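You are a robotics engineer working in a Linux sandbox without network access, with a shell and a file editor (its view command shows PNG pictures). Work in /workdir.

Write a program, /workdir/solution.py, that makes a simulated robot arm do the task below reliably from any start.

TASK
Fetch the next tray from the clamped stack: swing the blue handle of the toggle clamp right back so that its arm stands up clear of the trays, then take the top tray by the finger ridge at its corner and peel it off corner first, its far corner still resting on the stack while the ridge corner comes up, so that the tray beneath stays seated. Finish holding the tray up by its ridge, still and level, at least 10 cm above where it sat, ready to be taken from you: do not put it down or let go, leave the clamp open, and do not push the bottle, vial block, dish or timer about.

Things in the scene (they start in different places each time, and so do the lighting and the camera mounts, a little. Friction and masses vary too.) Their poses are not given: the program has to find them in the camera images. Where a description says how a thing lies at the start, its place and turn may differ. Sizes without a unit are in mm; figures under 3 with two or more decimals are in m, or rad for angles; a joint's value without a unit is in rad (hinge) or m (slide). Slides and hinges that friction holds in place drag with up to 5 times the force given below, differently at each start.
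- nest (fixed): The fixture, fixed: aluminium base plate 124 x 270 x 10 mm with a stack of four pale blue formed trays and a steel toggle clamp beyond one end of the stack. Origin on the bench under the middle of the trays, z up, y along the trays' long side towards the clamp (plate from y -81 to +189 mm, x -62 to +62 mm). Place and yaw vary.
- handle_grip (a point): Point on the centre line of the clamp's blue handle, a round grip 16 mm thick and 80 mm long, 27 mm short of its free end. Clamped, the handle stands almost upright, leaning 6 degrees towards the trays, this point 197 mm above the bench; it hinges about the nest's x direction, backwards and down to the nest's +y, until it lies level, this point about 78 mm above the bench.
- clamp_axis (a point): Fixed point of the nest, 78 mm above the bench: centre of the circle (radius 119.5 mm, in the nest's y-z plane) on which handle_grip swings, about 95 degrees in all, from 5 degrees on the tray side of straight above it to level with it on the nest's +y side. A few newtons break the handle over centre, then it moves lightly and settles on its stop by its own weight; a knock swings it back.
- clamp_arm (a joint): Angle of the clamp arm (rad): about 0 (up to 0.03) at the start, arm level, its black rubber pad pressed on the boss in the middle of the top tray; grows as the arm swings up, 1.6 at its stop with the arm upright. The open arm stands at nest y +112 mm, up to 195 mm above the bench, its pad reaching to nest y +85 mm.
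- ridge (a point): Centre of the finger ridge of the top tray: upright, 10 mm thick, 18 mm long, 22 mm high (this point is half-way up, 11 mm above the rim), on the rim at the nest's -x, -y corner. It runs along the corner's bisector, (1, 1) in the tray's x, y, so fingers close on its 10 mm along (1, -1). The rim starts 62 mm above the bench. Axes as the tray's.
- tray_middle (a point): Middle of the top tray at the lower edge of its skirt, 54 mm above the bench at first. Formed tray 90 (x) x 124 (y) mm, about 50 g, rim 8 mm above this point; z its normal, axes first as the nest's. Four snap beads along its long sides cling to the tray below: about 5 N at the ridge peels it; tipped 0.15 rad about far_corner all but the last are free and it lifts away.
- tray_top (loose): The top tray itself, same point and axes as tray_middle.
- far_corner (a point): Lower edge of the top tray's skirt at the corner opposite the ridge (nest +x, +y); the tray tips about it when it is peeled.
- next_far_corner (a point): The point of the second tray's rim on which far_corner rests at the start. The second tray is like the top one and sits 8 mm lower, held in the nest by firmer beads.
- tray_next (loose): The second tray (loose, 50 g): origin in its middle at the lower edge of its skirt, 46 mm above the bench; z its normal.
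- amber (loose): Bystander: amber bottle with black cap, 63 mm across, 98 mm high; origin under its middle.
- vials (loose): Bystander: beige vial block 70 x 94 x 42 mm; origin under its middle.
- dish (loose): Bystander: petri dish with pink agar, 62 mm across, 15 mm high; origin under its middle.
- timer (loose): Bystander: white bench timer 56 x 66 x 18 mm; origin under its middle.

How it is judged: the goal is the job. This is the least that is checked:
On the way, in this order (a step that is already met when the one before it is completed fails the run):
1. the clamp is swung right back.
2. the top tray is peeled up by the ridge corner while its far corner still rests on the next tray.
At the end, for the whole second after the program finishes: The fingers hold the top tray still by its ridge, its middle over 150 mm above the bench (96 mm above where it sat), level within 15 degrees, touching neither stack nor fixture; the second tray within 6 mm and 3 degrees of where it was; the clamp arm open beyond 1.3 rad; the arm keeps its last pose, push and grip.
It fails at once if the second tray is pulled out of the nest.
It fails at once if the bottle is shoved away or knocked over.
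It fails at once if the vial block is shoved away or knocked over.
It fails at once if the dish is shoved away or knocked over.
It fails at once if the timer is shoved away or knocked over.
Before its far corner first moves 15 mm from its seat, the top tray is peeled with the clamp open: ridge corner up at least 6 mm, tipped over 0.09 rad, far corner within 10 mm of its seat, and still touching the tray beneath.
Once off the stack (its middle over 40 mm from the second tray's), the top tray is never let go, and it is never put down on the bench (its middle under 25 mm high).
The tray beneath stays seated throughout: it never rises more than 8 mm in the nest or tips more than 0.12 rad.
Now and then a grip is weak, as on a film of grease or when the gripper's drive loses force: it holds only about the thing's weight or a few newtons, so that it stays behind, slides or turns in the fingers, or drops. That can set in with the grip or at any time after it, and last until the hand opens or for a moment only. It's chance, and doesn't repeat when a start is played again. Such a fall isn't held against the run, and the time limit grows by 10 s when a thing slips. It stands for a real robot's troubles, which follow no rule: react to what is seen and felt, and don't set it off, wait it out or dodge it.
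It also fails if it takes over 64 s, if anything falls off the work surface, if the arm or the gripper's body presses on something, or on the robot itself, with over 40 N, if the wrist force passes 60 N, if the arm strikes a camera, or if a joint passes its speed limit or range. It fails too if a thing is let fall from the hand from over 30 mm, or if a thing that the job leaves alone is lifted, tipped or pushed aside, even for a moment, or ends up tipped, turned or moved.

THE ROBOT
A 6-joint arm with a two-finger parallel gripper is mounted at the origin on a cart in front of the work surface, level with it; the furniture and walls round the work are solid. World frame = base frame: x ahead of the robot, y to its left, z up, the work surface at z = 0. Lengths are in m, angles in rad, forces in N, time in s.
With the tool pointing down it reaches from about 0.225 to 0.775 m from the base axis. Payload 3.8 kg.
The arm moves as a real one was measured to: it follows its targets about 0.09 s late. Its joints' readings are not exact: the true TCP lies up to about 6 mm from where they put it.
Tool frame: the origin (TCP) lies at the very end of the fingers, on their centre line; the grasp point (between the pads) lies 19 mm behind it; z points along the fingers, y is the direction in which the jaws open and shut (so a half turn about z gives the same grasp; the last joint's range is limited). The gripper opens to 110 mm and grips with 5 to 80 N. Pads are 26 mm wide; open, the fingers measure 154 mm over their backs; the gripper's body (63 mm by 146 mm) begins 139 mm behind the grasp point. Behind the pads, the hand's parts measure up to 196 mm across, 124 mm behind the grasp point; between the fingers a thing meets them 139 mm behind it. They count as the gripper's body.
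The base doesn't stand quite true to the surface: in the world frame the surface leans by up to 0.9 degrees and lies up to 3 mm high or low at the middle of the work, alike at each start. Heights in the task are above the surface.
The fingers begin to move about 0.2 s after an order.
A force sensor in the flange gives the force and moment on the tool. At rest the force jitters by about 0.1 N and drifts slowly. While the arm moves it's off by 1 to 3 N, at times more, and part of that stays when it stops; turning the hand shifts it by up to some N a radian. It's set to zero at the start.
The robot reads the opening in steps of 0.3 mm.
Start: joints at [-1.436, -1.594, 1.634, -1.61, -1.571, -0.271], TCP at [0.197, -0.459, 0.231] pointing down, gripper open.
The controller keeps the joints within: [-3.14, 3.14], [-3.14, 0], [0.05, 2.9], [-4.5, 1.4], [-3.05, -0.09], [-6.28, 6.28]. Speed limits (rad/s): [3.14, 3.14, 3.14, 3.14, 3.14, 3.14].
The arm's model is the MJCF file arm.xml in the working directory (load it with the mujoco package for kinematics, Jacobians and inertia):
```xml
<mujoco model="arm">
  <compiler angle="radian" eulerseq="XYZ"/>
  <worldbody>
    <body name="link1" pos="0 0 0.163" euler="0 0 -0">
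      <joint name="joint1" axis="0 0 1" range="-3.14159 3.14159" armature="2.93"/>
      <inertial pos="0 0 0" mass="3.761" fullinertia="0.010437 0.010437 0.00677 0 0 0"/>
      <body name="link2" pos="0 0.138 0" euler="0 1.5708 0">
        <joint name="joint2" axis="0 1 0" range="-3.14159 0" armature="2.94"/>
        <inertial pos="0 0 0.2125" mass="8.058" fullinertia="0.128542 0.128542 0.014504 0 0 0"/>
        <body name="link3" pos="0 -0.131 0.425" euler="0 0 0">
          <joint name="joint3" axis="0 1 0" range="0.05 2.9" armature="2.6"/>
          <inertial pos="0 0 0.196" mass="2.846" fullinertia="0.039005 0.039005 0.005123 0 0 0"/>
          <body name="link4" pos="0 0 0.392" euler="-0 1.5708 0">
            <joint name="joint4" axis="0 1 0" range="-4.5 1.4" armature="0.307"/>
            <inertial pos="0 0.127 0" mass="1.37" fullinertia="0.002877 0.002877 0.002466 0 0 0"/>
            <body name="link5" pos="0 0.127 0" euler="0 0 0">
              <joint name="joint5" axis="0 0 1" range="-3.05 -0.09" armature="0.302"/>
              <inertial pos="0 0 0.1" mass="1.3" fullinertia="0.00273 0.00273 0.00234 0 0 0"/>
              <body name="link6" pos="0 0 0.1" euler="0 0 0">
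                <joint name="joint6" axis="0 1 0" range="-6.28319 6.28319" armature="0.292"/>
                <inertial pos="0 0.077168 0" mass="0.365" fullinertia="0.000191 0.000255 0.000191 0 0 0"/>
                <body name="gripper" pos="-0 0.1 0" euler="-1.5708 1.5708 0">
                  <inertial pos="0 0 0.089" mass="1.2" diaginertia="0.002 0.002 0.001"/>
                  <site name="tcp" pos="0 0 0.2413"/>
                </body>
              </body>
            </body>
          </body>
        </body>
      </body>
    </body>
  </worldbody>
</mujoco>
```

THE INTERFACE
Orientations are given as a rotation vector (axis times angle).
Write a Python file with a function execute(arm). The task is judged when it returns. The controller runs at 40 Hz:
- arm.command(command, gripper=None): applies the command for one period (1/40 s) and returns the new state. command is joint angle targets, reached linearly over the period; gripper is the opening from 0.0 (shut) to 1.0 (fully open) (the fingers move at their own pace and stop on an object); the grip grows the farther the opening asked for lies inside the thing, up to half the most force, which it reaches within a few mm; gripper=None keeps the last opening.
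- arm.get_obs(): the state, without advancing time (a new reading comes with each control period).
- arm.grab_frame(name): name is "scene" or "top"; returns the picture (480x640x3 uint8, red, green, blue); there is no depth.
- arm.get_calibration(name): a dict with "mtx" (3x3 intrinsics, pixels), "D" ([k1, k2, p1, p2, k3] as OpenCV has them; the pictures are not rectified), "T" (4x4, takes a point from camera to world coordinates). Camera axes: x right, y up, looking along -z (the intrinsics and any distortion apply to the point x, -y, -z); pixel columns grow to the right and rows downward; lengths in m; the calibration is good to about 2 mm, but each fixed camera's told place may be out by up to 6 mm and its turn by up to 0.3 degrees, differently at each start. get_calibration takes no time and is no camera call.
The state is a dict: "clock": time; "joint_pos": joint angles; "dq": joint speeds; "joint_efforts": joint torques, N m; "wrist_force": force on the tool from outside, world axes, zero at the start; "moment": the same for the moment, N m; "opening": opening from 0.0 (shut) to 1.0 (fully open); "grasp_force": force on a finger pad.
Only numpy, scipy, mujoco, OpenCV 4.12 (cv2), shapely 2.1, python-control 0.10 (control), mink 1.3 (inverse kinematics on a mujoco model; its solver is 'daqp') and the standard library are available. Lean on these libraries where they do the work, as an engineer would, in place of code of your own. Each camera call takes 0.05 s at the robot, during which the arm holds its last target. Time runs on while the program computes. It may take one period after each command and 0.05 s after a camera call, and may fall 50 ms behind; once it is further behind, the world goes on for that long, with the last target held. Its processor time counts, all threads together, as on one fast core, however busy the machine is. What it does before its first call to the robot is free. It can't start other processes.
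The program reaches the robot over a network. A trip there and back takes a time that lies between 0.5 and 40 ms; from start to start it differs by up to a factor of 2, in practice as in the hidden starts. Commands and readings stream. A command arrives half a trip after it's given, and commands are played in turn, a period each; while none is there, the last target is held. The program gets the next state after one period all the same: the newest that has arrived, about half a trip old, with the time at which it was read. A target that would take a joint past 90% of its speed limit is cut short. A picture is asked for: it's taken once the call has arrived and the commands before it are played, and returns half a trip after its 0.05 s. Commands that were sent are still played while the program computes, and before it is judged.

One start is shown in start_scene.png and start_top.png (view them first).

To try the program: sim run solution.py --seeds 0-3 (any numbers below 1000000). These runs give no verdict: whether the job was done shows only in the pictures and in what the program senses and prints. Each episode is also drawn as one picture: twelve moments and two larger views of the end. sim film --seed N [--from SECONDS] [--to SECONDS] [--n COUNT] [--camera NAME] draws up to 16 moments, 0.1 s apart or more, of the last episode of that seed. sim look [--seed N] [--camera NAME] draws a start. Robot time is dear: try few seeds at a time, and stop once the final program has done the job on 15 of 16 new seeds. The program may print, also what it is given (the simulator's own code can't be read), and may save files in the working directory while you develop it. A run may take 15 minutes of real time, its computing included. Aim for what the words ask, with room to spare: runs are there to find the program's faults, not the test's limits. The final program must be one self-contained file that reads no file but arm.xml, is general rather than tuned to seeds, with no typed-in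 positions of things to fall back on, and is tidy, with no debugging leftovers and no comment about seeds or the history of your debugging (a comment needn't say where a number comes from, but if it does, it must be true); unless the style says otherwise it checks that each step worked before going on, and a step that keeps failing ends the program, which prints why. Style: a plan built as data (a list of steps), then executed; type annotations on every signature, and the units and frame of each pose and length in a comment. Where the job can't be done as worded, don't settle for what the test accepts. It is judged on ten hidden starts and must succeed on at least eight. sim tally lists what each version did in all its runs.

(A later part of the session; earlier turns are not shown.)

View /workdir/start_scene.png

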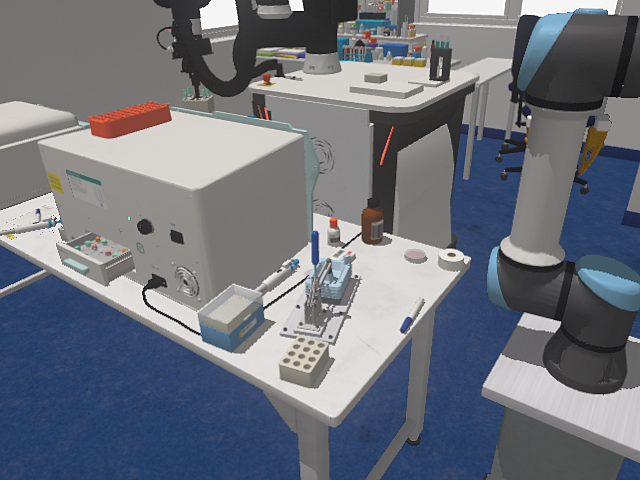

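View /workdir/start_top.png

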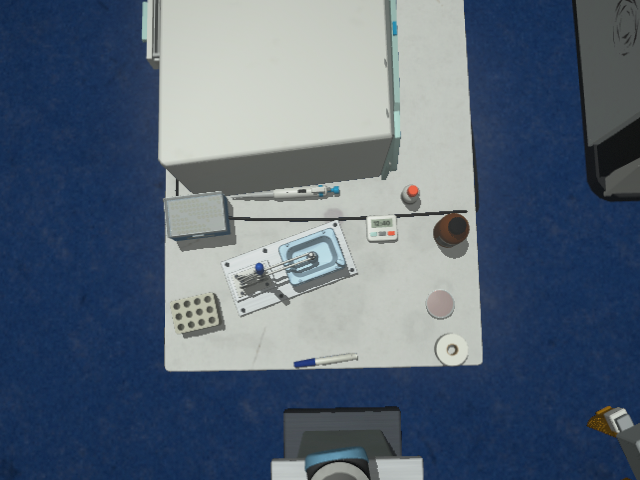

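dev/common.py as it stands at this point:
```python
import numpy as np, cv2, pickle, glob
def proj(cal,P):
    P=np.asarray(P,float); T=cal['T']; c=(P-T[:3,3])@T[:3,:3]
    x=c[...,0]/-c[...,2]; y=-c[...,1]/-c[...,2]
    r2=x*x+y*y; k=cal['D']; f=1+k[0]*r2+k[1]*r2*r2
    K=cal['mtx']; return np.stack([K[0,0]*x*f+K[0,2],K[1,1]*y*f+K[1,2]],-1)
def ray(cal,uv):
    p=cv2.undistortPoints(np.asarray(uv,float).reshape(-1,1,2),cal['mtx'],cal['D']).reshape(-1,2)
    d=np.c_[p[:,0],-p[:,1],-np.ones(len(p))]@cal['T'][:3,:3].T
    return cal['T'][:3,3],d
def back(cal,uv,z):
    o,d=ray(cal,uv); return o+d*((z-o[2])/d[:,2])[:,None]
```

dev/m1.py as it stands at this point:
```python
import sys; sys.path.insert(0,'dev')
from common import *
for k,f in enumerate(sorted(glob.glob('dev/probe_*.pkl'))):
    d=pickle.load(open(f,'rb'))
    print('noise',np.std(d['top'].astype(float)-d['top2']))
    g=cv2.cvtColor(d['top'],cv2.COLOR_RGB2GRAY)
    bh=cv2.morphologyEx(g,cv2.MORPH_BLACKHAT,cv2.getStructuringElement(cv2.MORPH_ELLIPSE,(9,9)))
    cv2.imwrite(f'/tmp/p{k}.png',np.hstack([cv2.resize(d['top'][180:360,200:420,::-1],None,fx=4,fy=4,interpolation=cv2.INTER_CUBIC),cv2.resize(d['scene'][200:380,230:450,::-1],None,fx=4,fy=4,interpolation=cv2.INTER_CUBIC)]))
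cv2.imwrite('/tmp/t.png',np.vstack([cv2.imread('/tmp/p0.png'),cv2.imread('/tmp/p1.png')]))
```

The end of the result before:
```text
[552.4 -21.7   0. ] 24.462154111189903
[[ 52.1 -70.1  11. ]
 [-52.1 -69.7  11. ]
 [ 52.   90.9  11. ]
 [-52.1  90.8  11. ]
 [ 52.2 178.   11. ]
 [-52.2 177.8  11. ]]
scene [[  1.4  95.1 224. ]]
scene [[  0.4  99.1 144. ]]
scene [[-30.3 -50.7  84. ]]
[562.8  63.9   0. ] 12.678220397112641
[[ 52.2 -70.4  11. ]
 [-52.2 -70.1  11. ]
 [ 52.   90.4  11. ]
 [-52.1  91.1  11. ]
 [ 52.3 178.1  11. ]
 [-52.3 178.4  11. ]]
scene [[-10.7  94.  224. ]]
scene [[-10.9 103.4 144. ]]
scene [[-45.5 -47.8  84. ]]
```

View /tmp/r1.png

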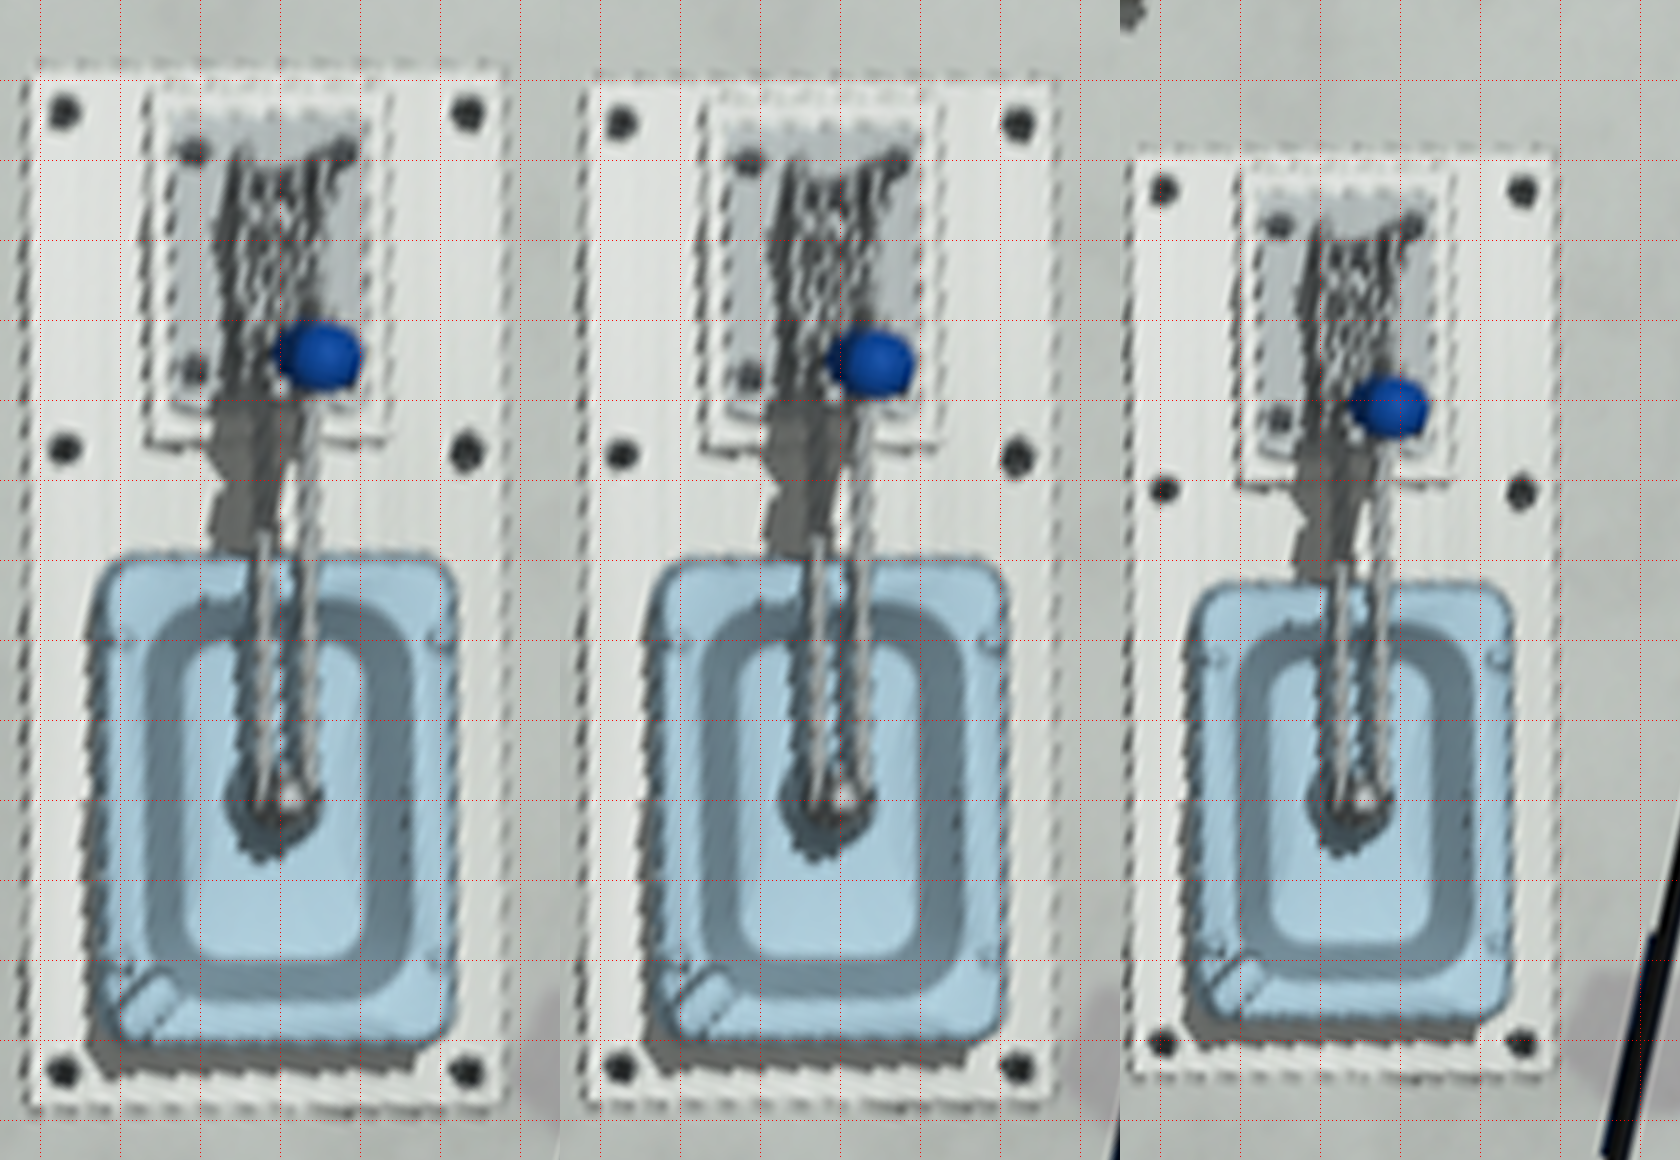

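```bash
cd /workdir && cat > dev/m3.py <<'E'
import sys; sys.path.insert(0,'dev')
from common import *
ims=[]
for k,f in enumerate(sorted(glob.glob('dev/probe_*.pkl'))):
    d=pickle.load(open(f,'rb')); cal=d['top_cal']
    xs,ys=np.meshgrid(np.arange(950,300,-1),np.arange(450,-450,-1),indexing='ij')
    W=np.stack([xs,ys,0*xs],-1)/1e3
    m=proj(cal,W).astype(np.float32)
    im=cv2.remap(d['top'][...,::-1],m[...,0],m[...,1],cv2.INTER_CUBIC)
    for x in range(400,950,100): im[950-x,::4]=(0,0,255); cv2.putText(im,str(x),(0,950-x),0,.5,(0,255,255))
    for y in range(-400,450,100): im[::4,450-y]=(0,0,255); cv2.putText(im,str(y),(450-y,640),0,.5,(0,255,255))
    ims.append(im)
cv2.imwrite('/tmp/t.png',np.hstack(ims))
E
python dev/m3.py
```

View /tmp/t.png

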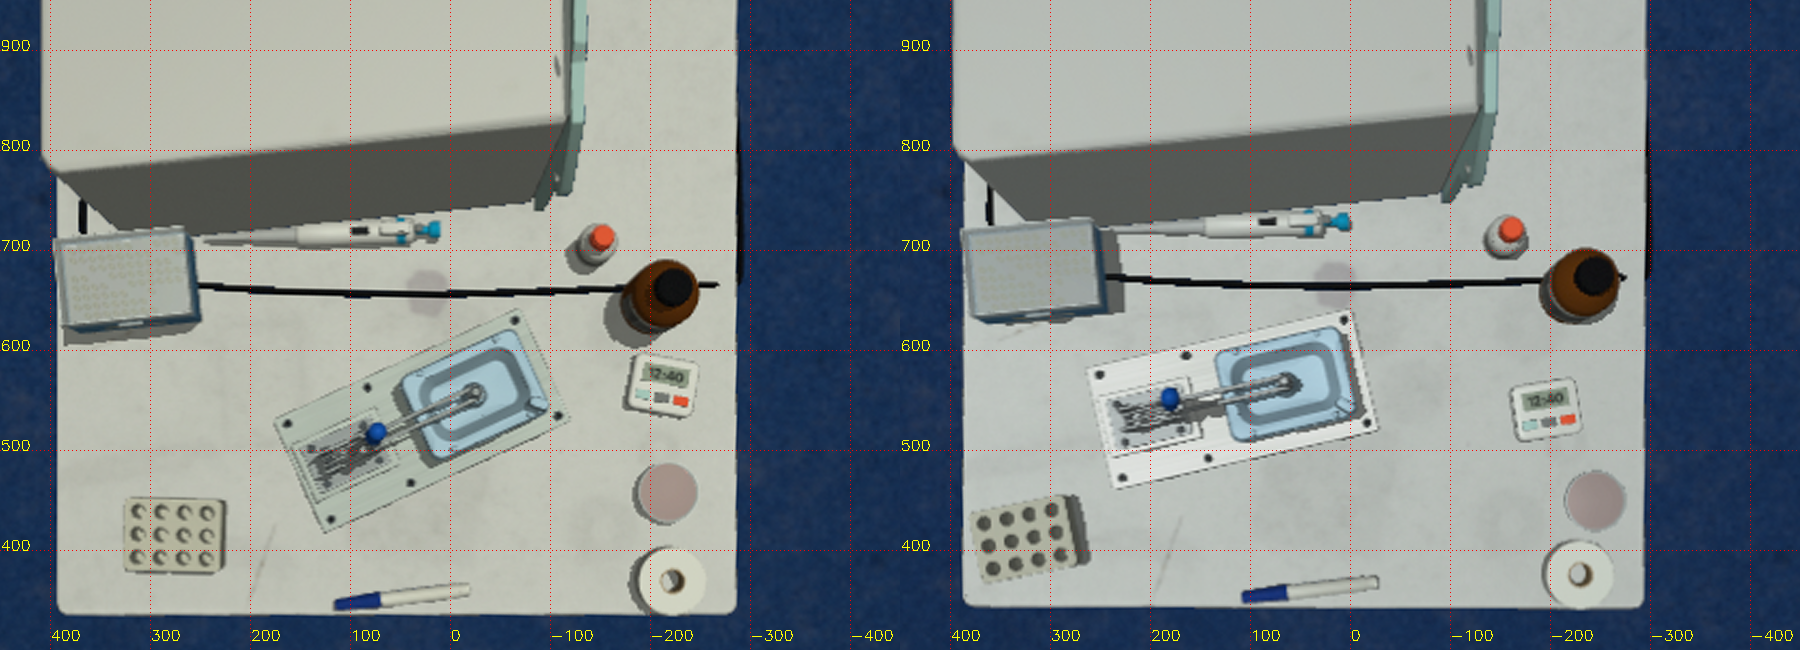

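```bash
cd /workdir && cat > solution.py <<'E'
"""Open the toggle clamp, peel the top tray off the stack by its ridge and hold it up."""
from __future__ import annotations

import math
from dataclasses import dataclass
from typing import Any, Callable

import cv2
import mink
import mujoco
import numpy as np
from scipy.optimize import least_squares
from scipy.spatial import cKDTree
from scipy.spatial.transform import Rotation

cv2.setNumThreads(1)

Array = np.ndarray
X, Y, Z = np.eye(3)

PERIOD = 0.025
FULL_GAP = 0.110
PAD_HALF_WIDTH = 0.013

SCREWS = np.array([[x, y, 0.011] for y in (-0.070, 0.0907, 0.178) for x in (-0.0521, 0.0521)])
CLAMP_AXIS = np.array([0.0, 0.111, 0.078])
HANDLE_SHUT = math.radians(-5.0)
HANDLE_OPEN = math.radians(90.0)
TRAY_SEAT = np.array([0.0, 0.0, 0.054])
RIDGE = np.array([-0.034, -0.051, 0.019])
RIDGE_HALF = np.array([0.009, 0.005, 0.011])
ALONG = np.array([1.0, 1.0, 0.0]) / math.sqrt(2)
ACROSS = np.array([1.0, -1.0, 0.0]) / math.sqrt(2)
FAR_CORNER = np.array([0.042, 0.059, 0.0])


class StepFailed(Exception):
    """A step did not have its effect; the text says what was seen or felt."""


@dataclass(frozen=True)
class Pose:
    pos: Array
    rot: Array

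    def __matmul__(self, other: Pose) -> Pose:
        return Pose(self.point(other.pos), self.rot @ other.rot)

    def inverse(self) -> Pose:
        return Pose(-self.rot.T @ self.pos, self.rot.T)

    def point(self, local: Array) -> Array:
        return local @ self.rot.T + self.pos

    def shifted(self, offset: Array) -> Pose:
        return Pose(self.pos + offset, self.rot)

    def turned(self, rotvec: Array, pivot: Array) -> Pose:
        rot = turn(rotvec)
        return Pose(pivot + rot @ (self.pos - pivot), rot @ self.rot)


def turn(rotvec: Array) -> Array:
    return Rotation.from_rotvec(rotvec).as_matrix()


def pointing_down(jaw: Array) -> Array:
    return np.column_stack([np.cross(jaw, -Z), jaw, -Z])


def ease(t: float) -> float:
    return t ** 3 * (10 - 15 * t + 6 * t * t)


@dataclass(frozen=True)
class Camera:
    name: str
    matrix: Array
    distortion: Array
    pose: Pose

    @staticmethod
    def told(arm: Any, name: str) -> Camera:
        cal = arm.get_calibration(name)
        frame = np.asarray(cal["T"], float)
        return Camera(name, np.asarray(cal["mtx"], float), np.asarray(cal["D"], float),
                      Pose(frame[:3, 3], frame[:3, :3] * [1, -1, -1]))

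    def project(self, points: Array) -> Array:
        local = self.pose.inverse().point(points.reshape(-1, 3))
        pixels, _ = cv2.projectPoints(local, np.zeros(3), np.zeros(3), self.matrix, self.distortion)
        return pixels.reshape(*points.shape[:-1], 2)

    def on_plane(self, pixels: Array, height: float) -> Array:
        flat = cv2.undistortPoints(pixels.reshape(-1, 1, 2), self.matrix, self.distortion).reshape(-1, 2)
        rays = np.column_stack([flat, np.ones(len(flat))]) @ self.pose.rot.T
        return self.pose.pos + rays * ((height - self.pose.pos[2]) / rays[:, 2:])


def dark_dots(image: Array) -> Array:
    grey = np.log(cv2.cvtColor(image, cv2.COLOR_RGB2GRAY).astype(np.float32) + 20)
    smooth = cv2.GaussianBlur(grey, (0, 0), 1.3)
    dxx, dyy, dxy = (cv2.Sobel(smooth, cv2.CV_32F, i, j) / 4 for i, j in ((2, 0), (0, 2), (1, 1)))
    curvature = (dxx + dyy) / 2 - np.hypot((dxx - dyy) / 2, dxy)
    peaks = (curvature == cv2.dilate(curvature, np.ones((5, 5)))) & (curvature > 0.025)
    rows, cols = np.nonzero(peaks[2:-2, 2:-2])
    dr, dc = np.mgrid[0:5, 0:5].reshape(2, -1)
    rows, cols = rows[:, None] + dr, cols[:, None] + dc
    weight = np.clip(curvature[rows, cols], 0, None)
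    return np.column_stack([(weight * cols).sum(1), (weight * rows).sum(1)]) / weight.sum(1)[:, None]


def level_pose(x: float, y: float, yaw: float) -> Pose:
    return Pose(np.array([x, y, 0.0]), turn(yaw * Z))


def find_nest(camera: Camera, image: Array) -> Pose:
    dots = camera.on_plane(dark_dots(image), SCREWS[0, 2])
    dots = dots[np.hypot(dots[:, 0], dots[:, 1]) < 0.85] @ np.array([1, 1j, 0])
    screws = SCREWS @ np.array([1, 1j, 0])
    tree = cKDTree(np.column_stack([dots.real, dots.imag]))
    spans = dots[None, :] - dots[:, None]
    guesses = []
    for first, second in ((0, 5), (1, 4)):
        diagonal = screws[second] - screws[first]
        i, j = np.nonzero(abs(abs(spans) - abs(diagonal)) < 0.006)
        spin = np.exp(1j * np.angle(spans[i, j] / diagonal))
        guesses.append((dots[i] + dots[j])[:, None] / 2 + spin[:, None] * (screws - screws[first] - diagonal / 2))
    placed = np.concatenate(guesses)
    if not len(placed):
        raise StepFailed("no screws of the base plate are to be seen")
    miss, nearest = tree.query(np.stack([placed.real, placed.imag], -1))
    best = np.argmin(np.minimum(miss, 0.005).sum(1))
    seen = miss[best] < 0.004
    if seen.sum() < 5:
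        raise StepFailed("fewer than five screws of the base plate are to be seen")
    model, found = screws[seen], dots[nearest[best, seen]]
    yaw = np.angle(np.vdot(model - model.mean(), found - found.mean()))
    origin = found.mean() - np.exp(1j * yaw) * model.mean()
    print('   miss',np.round(miss[best]*1e3,1),len(dots), np.round(np.sort(np.minimum(miss, 0.005).sum(1))[:4]*1e3,1))
    return level_pose(origin.real, origin.imag, yaw)


class Robot:
    def __init__(self, arm: Any) -> None:
        self.config = mink.Configuration(mujoco.MjModel.from_xml_path("arm.xml"))
        self.task = mink.FrameTask("tcp", "site", position_cost=1.0, orientation_cost=0.5)
        self.arm = arm
        self.state = arm.get_obs()
        self.joints = np.array(self.state["joint_pos"])
        self.target = self.forward(self.joints)
        self.gap_order = FULL_GAP
        self.zero = np.zeros(3)

    def forward(self, joints: Array) -> Pose:
        self.config.update(joints)
        frame = self.config.get_transform_frame_to_world("tcp", "site")
        return Pose(frame.translation().copy(), frame.rotation().as_matrix())

    def solve(self, pose: Pose) -> Array:
        self.config.update(self.joints)
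        self.task.set_target(mink.SE3.from_rotation_and_translation(mink.SO3.from_matrix(pose.rot), pose.pos))
        for _ in range(10):
            if np.linalg.norm(self.task.compute_error(self.config)) < 2e-5:
                return self.config.q
            self.config.integrate_inplace(mink.solve_ik(self.config, [self.task], 1.0, "daqp", 1e-9), 1.0)
        raise StepFailed(f"the hand cannot reach {np.round(pose.pos, 3)}")

    @property
    def pose(self) -> Pose:
        return self.forward(np.array(self.state["joint_pos"]))

    @property
    def force(self) -> Array:
        return self.state["wrist_force"] - self.zero

    @property
    def gap(self) -> float:
        return self.state["opening"] * FULL_GAP

    def tick(self, pose: Pose) -> None:
        self.joints, self.target = self.solve(pose), pose
        self.state = self.arm.command(self.joints, gripper=self.gap_order / FULL_GAP)

    def wait(self, seconds: float) -> Array:
        forces = []
        for _ in range(round(seconds / PERIOD)):
            self.tick(self.target)
            forces.append(self.force)
        return np.mean(forces, axis=0)

    def tare(self) -> None:
        self.wait(0.2)
        self.zero = self.zero + self.wait(0.1)

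    def follow(self, path: Callable[[float], Pose], seconds: float,
               stop: Callable[[], bool] = lambda: False) -> bool:
        count = max(2, math.ceil(seconds / PERIOD))
        for k in range(1, count + 1):
            self.tick(path(ease(k / count)))
            if stop():
                return False
        return True

    def move(self, goal: Pose, speed: float = 0.25, stop: Callable[[], bool] = lambda: False) -> bool:
        start = self.target
        rotvec = Rotation.from_matrix(goal.rot @ start.rot.T).as_rotvec()
        distance = np.linalg.norm(goal.pos - start.pos)
        seconds = max(distance / speed, 2.2 * math.sqrt(distance), np.linalg.norm(rotvec) / 1.0, 0.15)
        return self.follow(lambda s: Pose(start.pos + s * (goal.pos - start.pos), turn(s * rotvec) @ start.rot),
                           seconds, stop)

    def set_gap(self, gap: float) -> None:
        self.gap_order = gap
        self.wait(0.3)
        for _ in range(40):
            before = self.gap
            self.wait(0.075)
            if abs(self.gap - before) < 0.0002:
                return

    def touch(self, direction: Array, reach: float, speed: float = 0.012, threshold: float = 3.0) -> Array:
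        self.tare()
        start, travel, velocity = self.target, 0.0, 0.0
        while -self.force @ direction < threshold:
            if travel > reach:
                raise StepFailed("the fingers felt nothing where the ridge was seen")
            velocity = min(speed, velocity + speed / 8)
            travel += velocity * PERIOD
            self.tick(start.shifted(direction * travel))
        contact = self.pose
        self.move(self.target.shifted(-0.004 * direction))
        return contact.pos
E
cat > dev/t1.py <<'E'
import sys,time; sys.path.insert(0,'dev'); sys.path.insert(0,'.')
from common import *; import solution as S
d=pickle.load(open(sorted(glob.glob('dev/probe_*.pkl'))[0],'rb'))
class A:
    def get_calibration(s,n): return d[n+'_cal']
    def get_obs(s): return dict(joint_pos=np.array([-1.436, -1.594, 1.634, -1.61, -1.571, -0.271]),opening=1,wrist_force=np.zeros(3))
    def command(s,q,gripper=None): return s.get_obs()
cam=S.Camera.told(A(),'top')
for f in [f'pics/look_{i}.png' for i in range(3,15)]+['start_top.png']:
    im=cv2.imread(f)[...,::-1].copy(); t=time.time()
    try:
        p=S.find_nest(cam,im); print(f,p.pos.round(3),np.degrees(np.arctan2(p.rot[1,0],p.rot[0,0])).round(1),round(time.time()-t,3))
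    except S.StepFailed as e: print(f,e)
r=S.Robot(A()); print(r.target); t=time.time()
r.move(S.Pose(np.array([.5,0,.3]),S.pointing_down(S.ACROSS))); print(time.time()-t,r.joints)
E
python dev/t1.py
```

```text
   miss [2.  2.4 0.7 1.  1.8 2. ] 151 [ 9.8 10.  14.2 14.6]
pics/look_3.png [0.533 0.01  0.   ] -5.1 0.014
   miss [0.8 0.1 0.5 0.2 0.1 0.4] 145 [ 2.1  2.4  9.3 11.4]
pics/look_4.png [ 0.452 -0.064  0.   ] -14.3 0.009
   miss [2.9 3.1 1.1 1.3 2.8 2.9] 152 [14.1 14.2 17.2 18. ]
pics/look_5.png [ 0.491 -0.055  0.   ] -22.9 0.009
   miss [2.2 2.4 1.  1.  2.2 2.2] 103 [11.  11.1 16.2 17.1]
pics/look_6.png [ 0.525 -0.008  0.   ] 16.1 0.008
   miss [0.2 0.6 0.1 0.4 0.5 0.2] 157 [ 2.1  2.2 11.6 11.6]
pics/look_7.png [ 0.478 -0.05   0.   ] -13.6 0.011
   miss [1.2 1.8 0.  0.9 0.6 1.2] 156 [ 5.8  6.5 14.8 15. ]
pics/look_8.png [0.447 0.025 0.   ] 14.6 0.009
   miss [1.9 2.4 1.5 1.5 2.4 3.4] 161 [13.1 13.5 14.  16.5]
pics/look_9.png [ 0.555 -0.07   0.   ] -9.7 0.01
pics/look_10.png fewer than five screws of the base plate are to be seen
   miss [0.  0.3 0.6 0.2 0.6 0. ] 155 [ 1.7  1.9 10.9 11.3]
pics/look_11.png [ 0.431 -0.009  0.   ] -17.0 0.01
   miss [2.8 3.  1.3 1.3 2.9 2.8] 153 [14.1 14.1 15.8 17.1]
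pics/look_12.png [0.498 0.016 0.   ] -24.3 0.009
   miss [0.1 0.5 0.2 0.4 0.5 0.1] 114 [ 1.8  2.  11.2 11.4]
pics/look_13.png [ 0.557 -0.103  0.   ] -8.2 0.008
   miss [0.1 0.8 1.1 0.4 0.7 0.1] 156 [ 3.2  3.3 11.7 11.9]
pics/look_14.png [ 0.544 -0.102  0.   ] -9.2 0.009
   miss [2.6 2.7 1.9 1.6 2.7 3.3] 123 [14.9 15.  17.3 17.8]
start_top.png [0.528 0.044 0.   ] 19.1 0.008
Pose(pos=array([ 0.19743155, -0.45918558,  0.23082812]), rot=array([[-3.94747113e-01,  9.18789760e-01, -3.06455138e-04],
       [ 9.18789437e-01,  3.94747231e-01,  7.70461414e-04],
       [ 8.28864375e-04,  2.25696757e-05, -9.99999656e-01]]))
0.027633190155029297 [-0.27133202 -1.58644092  1.44991318 -1.43427273 -1.57079451  2.08484218]
```

```bash
cd /workdir && python - <<'E'
s=open('solution.py').read()
s=s.replace("""        spin = np.exp(1j * np.angle(spans[i, j] / diagonal))
        guesses.append((dots[i] + dots[j])[:, None] / 2 + spin[:, None] * (screws - screws[first] - diagonal / 2))
""","""        guesses.append(dots[i, None] + spans[i, j, None] / diagonal * (screws - screws[first]))
""").replace("""    print('   miss',np.round(miss[best]*1e3,1),len(dots), np.round(np.sort(np.minimum(miss, 0.005).sum(1))[:4]*1e3,1))
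""","").replace("np.minimum(miss, 0.005).sum(1))\n    seen = miss[best] < 0.004","np.minimum(miss, 0.005).sum(1))\n    seen = miss[best] < 0.003")
open('solution.py','w').write(s)
E
python dev/t1.py | cut -c1-80
mkdir -p dev/logs; cat > dev/rec.py <<'E'
import pickle, time, numpy as np
class Rec:
    def __init__(s,arm): s.a=arm; s.log=[]; s.frames=[]; s.marks=[]
    def command(s,q,gripper=None):
        st=s.a.command(q,gripper=gripper); s.log.append((np.array(q),gripper,st)); return st
    def get_obs(s): return s.a.get_obs()
    def get_calibration(s,n): return s.a.get_calibration(n)
    def grab_frame(s,n):
        f=s.a.grab_frame(n); s.frames.append((n,len(s.log),f)); return f
    def mark(s,m): s.marks.append((len(s.log),m))
    def save(s,tag,**kw):
        fn=f'dev/logs/{tag}_{time.time():.2f}.pkl'; print('log',fn)
        pickle.dump(dict(log=s.log,frames=s.frames,marks=s.marks,cal={n:s.a.get_calibration(n) for n in('top','scene')},**kw),open(fn,'wb'))
E
cat > dev/e1.py <<'E'
import sys; sys.path[:0]=['/workdir','/workdir/dev']
from solution import *
from rec import Rec
def execute(a):
    arm=Rec(a)
    try: go(arm)
    finally: arm.save('e1')
def go(arm):
    r=Robot(arm)
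    nest=find_nest(Camera.told(arm,'top'),arm.grab_frame('top')); arm.grab_frame('scene')
    print(nest)
    ridge=TRAY_SEAT+RIDGE
    def at(p,jaw): return nest@Pose(np.array(p),pointing_down(jaw))
    jaw=-ACROSS
    r.gap_order=0.044
    r.move(r.target.shifted(0.07*Z))
    r.move(at(ridge+0.12*Z,jaw),0.3)
    r.move(at(ridge+0.02*Z,jaw)); r.wait(.2); arm.grab_frame('scene'); arm.grab_frame('top')
    r.move(at(ridge+0.002*Z,jaw))
    arm.mark('z'); p=nest.inverse().point(r.touch(-Z,0.03)); print('z',p)
    arm.mark('across'); p=nest.inverse().point(r.touch(nest.rot@ACROSS,0.035)); print('across',(p-ridge)@ACROSS-(r.gap/2-0.005),r.gap)
    arm.mark('across2'); p=nest.inverse().point(r.touch(-nest.rot@ACROSS,0.045)); print('across2',(p-ridge)@ACROSS+(r.gap/2-0.005),r.gap)
    r.move(r.target.shifted(nest.rot@ACROSS*0.013))
    r.move(r.target.shifted(-nest.rot@ALONG*0.037))
    arm.mark('close'); r.set_gap(0.0); arm.grab_frame('scene')
    arm.mark('along'); p=nest.inverse().point(r.touch(nest.rot@ALONG,0.035)); print('along',(p-ridge)@ALONG+0.022,r.gap)
    r.move(r.target.shifted(0.1*Z))
    r.move(at([0,0.055,0.185],Y)); r.wait(.2); arm.grab_frame('scene'); arm.grab_frame('top')
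    arm.mark('handle'); p=nest.inverse().point(r.touch(nest.rot@Y,0.045,threshold=1.5)); print('handle',p); arm.grab_frame('scene')
E
cat > dev/plot.py <<'E'
import sys,pickle,glob,numpy as np,cv2,mujoco
def load(i=-1,pat='*'):
    return pickle.load(open(sorted(glob.glob(f'/workdir/dev/logs/{pat}.pkl'),key=lambda s:s.split('_')[-1])[i],'rb'))
m=mujoco.MjModel.from_xml_path('/workdir/arm.xml'); dd=mujoco.MjData(m)
def fk(q): dd.qpos[:]=q; mujoco.mj_kinematics(m,dd); return dd.site_xpos[0].copy()
def plot(d,t0=0,t1=1e9,out='/tmp/t.png'):
    L=[l for l in d['log']]; t=np.array([l[2]['clock'] for l in L])
    series=[('force',np.array([l[2]['wrist_force'] for l in L])),('moment',np.array([l[2]['moment'] for l in L])),
      ('cmd-meas mm',1e3*np.array([fk(l[0])-fk(l[2]['joint_pos']) for l in L]).clip(-.005,.005)),('z mm',1e3*np.array([fk(l[2]['joint_pos'])[2:] for l in L])),
      ('gap/grasp',np.array([[min(l[2]['opening']*110,50),l[2]['grasp_force']] for l in L]))]
    k=(t>=t0)&(t<=t1); W,H=1700,210; im=np.full((H*len(series),W,3),255,np.uint8); a,b=t[k][0],t[k][-1]
    X=lambda tt:((tt-a)/(b-a)*(W-70)+60)
    for i,(n,v) in enumerate(series):
        v=v[k]; lo,hi=v.min(),v.max()+1e-6; Y=lambda u:i*H+H-15-(u-lo)/(hi-lo)*(H-30)
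        for u in np.linspace(lo,hi,5): cv2.line(im,(60,int(Y(u))),(W,int(Y(u))),(225,225,225)); cv2.putText(im,f'{u:.2f}',(0,int(Y(u))),0,.4,(0,0,0))
        for s in range(int(a)+1,int(b)+1): cv2.line(im,(int(X(s)),i*H),(int(X(s)),i*H+H),(225,225,225)); cv2.putText(im,str(s),(int(X(s)),i*H+H-2),0,.4,(0,0,0))
        for j in range(v.shape[1]): cv2.polylines(im,[np.c_[X(t[k]),Y(v[:,j])].astype(np.int32)],False,[(0,0,255),(0,150,0),(255,0,0)][j],1,cv2.LINE_AA)
        cv2.putText(im,n,(70,i*H+15),0,.5,(0,0,0))
    for i,mk in d['marks']:
        if i<len(t) and k[i]: cv2.line(im,(int(X(t[i])),0),(int(X(t[i])),len(im)),(200,0,200)); cv2.putText(im,mk,(int(X(t[i])),30),0,.45,(200,0,200))
    cv2.imwrite(out,im)
if __name__=='__main__':
    a=sys.argv[1:]; plot(load(int(a[0]) if a else -1),*map(float,a[1:]))
E
sim run dev/e1.py --seeds 0 && python dev/plot.py
```

```text
pics/look_3.png [0.533 0.01  0.   ] -5.1 0.013
pics/look_4.png [ 0.452 -0.064  0.   ] -14.3 0.009
pics/look_5.png [ 0.491 -0.055  0.   ] -22.9 0.008
pics/look_6.png [ 0.525 -0.008  0.   ] 16.1 0.008
pics/look_7.png [ 0.478 -0.05   0.   ] -13.6 0.009
pics/look_8.png [0.447 0.025 0.   ] 14.6 0.009
pics/look_9.png [ 0.555 -0.07   0.   ] -9.7 0.01
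pics/look_10.png fewer than five screws of the base plate are to be seen
pics/look_11.png [ 0.431 -0.009  0.   ] -17.0 0.009
pics/look_12.png [0.498 0.016 0.   ] -24.3 0.009
pics/look_13.png [ 0.557 -0.103  0.   ] -8.2 0.008
pics/look_14.png [ 0.544 -0.102  0.   ] -9.2 0.009
start_top.png [0.528 0.044 0.   ] 19.1 0.008
Pose(pos=array([ 0.19743155, -0.45918558,  0.23082812]), rot=array([[-3.94747113
       [ 9.18789437e-01,  3.94747231e-01,  7.70461414e-04],
       [ 8.28864375e-04,  2.25696757e-05, -9.99999656e-01]]))
0.026558637619018555 [-0.27133202 -1.58644092  1.44991318 -1.43427273 -1.5707945
seed 0: stopped at 20.80 s: the program stopped with an error, or used up its computing time (20.8 s)
  peaks (forces smoothed over 0.04 s; joint_speed as a share of its limit): {'wrist_N': 7.98, 'joint_speed': 0.72}
  printed:
    Traceback (most recent call last):
      File "/workdir/dev/e1.py", line 6, in execute
        try: go(arm)
             ~~^^^^^
      File "/workdir/dev/e1.py", line 29, in go
        arm.mark('handle'); p=nest.inverse().point(r.touch(nest.rot@Y,0.045,threshold=1.5)); print('handle',p); arm.grab_frame('scene')
                                                   ~~~~~~~^^^^^^^^^^^^^^^^^^^^^^^^^^^^^^^^
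      File "/workdir/solution.py", line 225, in touch
        raise StepFailed("the fingers felt nothing where the ridge was seen")
    solution.StepFailed: the fingers felt nothing where the ridge was seen
    Pose(pos=array([0.56271062, 0.06373907, 0.        ]), rot=array([[ 0.97584534, -0.21846252,  0.        ],
           [ 0.21846252,  0.97584534,  0.        ],
           [ 0.        ,  0.        ,  1.        ]]))
    z [-0.03388116 -0.05104539  0.06717114]
    across 0.0002673236610024818 0.04404280542986426
    across2 -0.003701235962377883 0.04404280542986426
    along -0.000560024534473038 0.0005833484162895928
    log dev/logs/e1_1799217719.87.pkl
seed 0 drawn, picture: /workdir/pics/film_3_0.png
1 run
```

View /workdir/pics/film_3_0.png

```bash
cd /workdir && python dev/plot.py; python - <<'E'
import sys; sys.path.insert(0,'dev')
from plot import *
d=load()
ims=[cv2.resize(f[100:360,220:440,::-1],None,fx=2.6,fy=2.6,interpolation=cv2.INTER_CUBIC) for n,i,f in d['frames'] if n=='scene'][1:]
tops=[cv2.resize(f[140:400,200:420,::-1],None,fx=2.6,fy=2.6,interpolation=cv2.INTER_CUBIC) for n,i,f in d['frames'] if n=='top']
cv2.imwrite('/tmp/u.png',np.vstack([np.hstack(ims),np.hstack(tops)]))
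E
```

View /tmp/t.png

View /tmp/u.png

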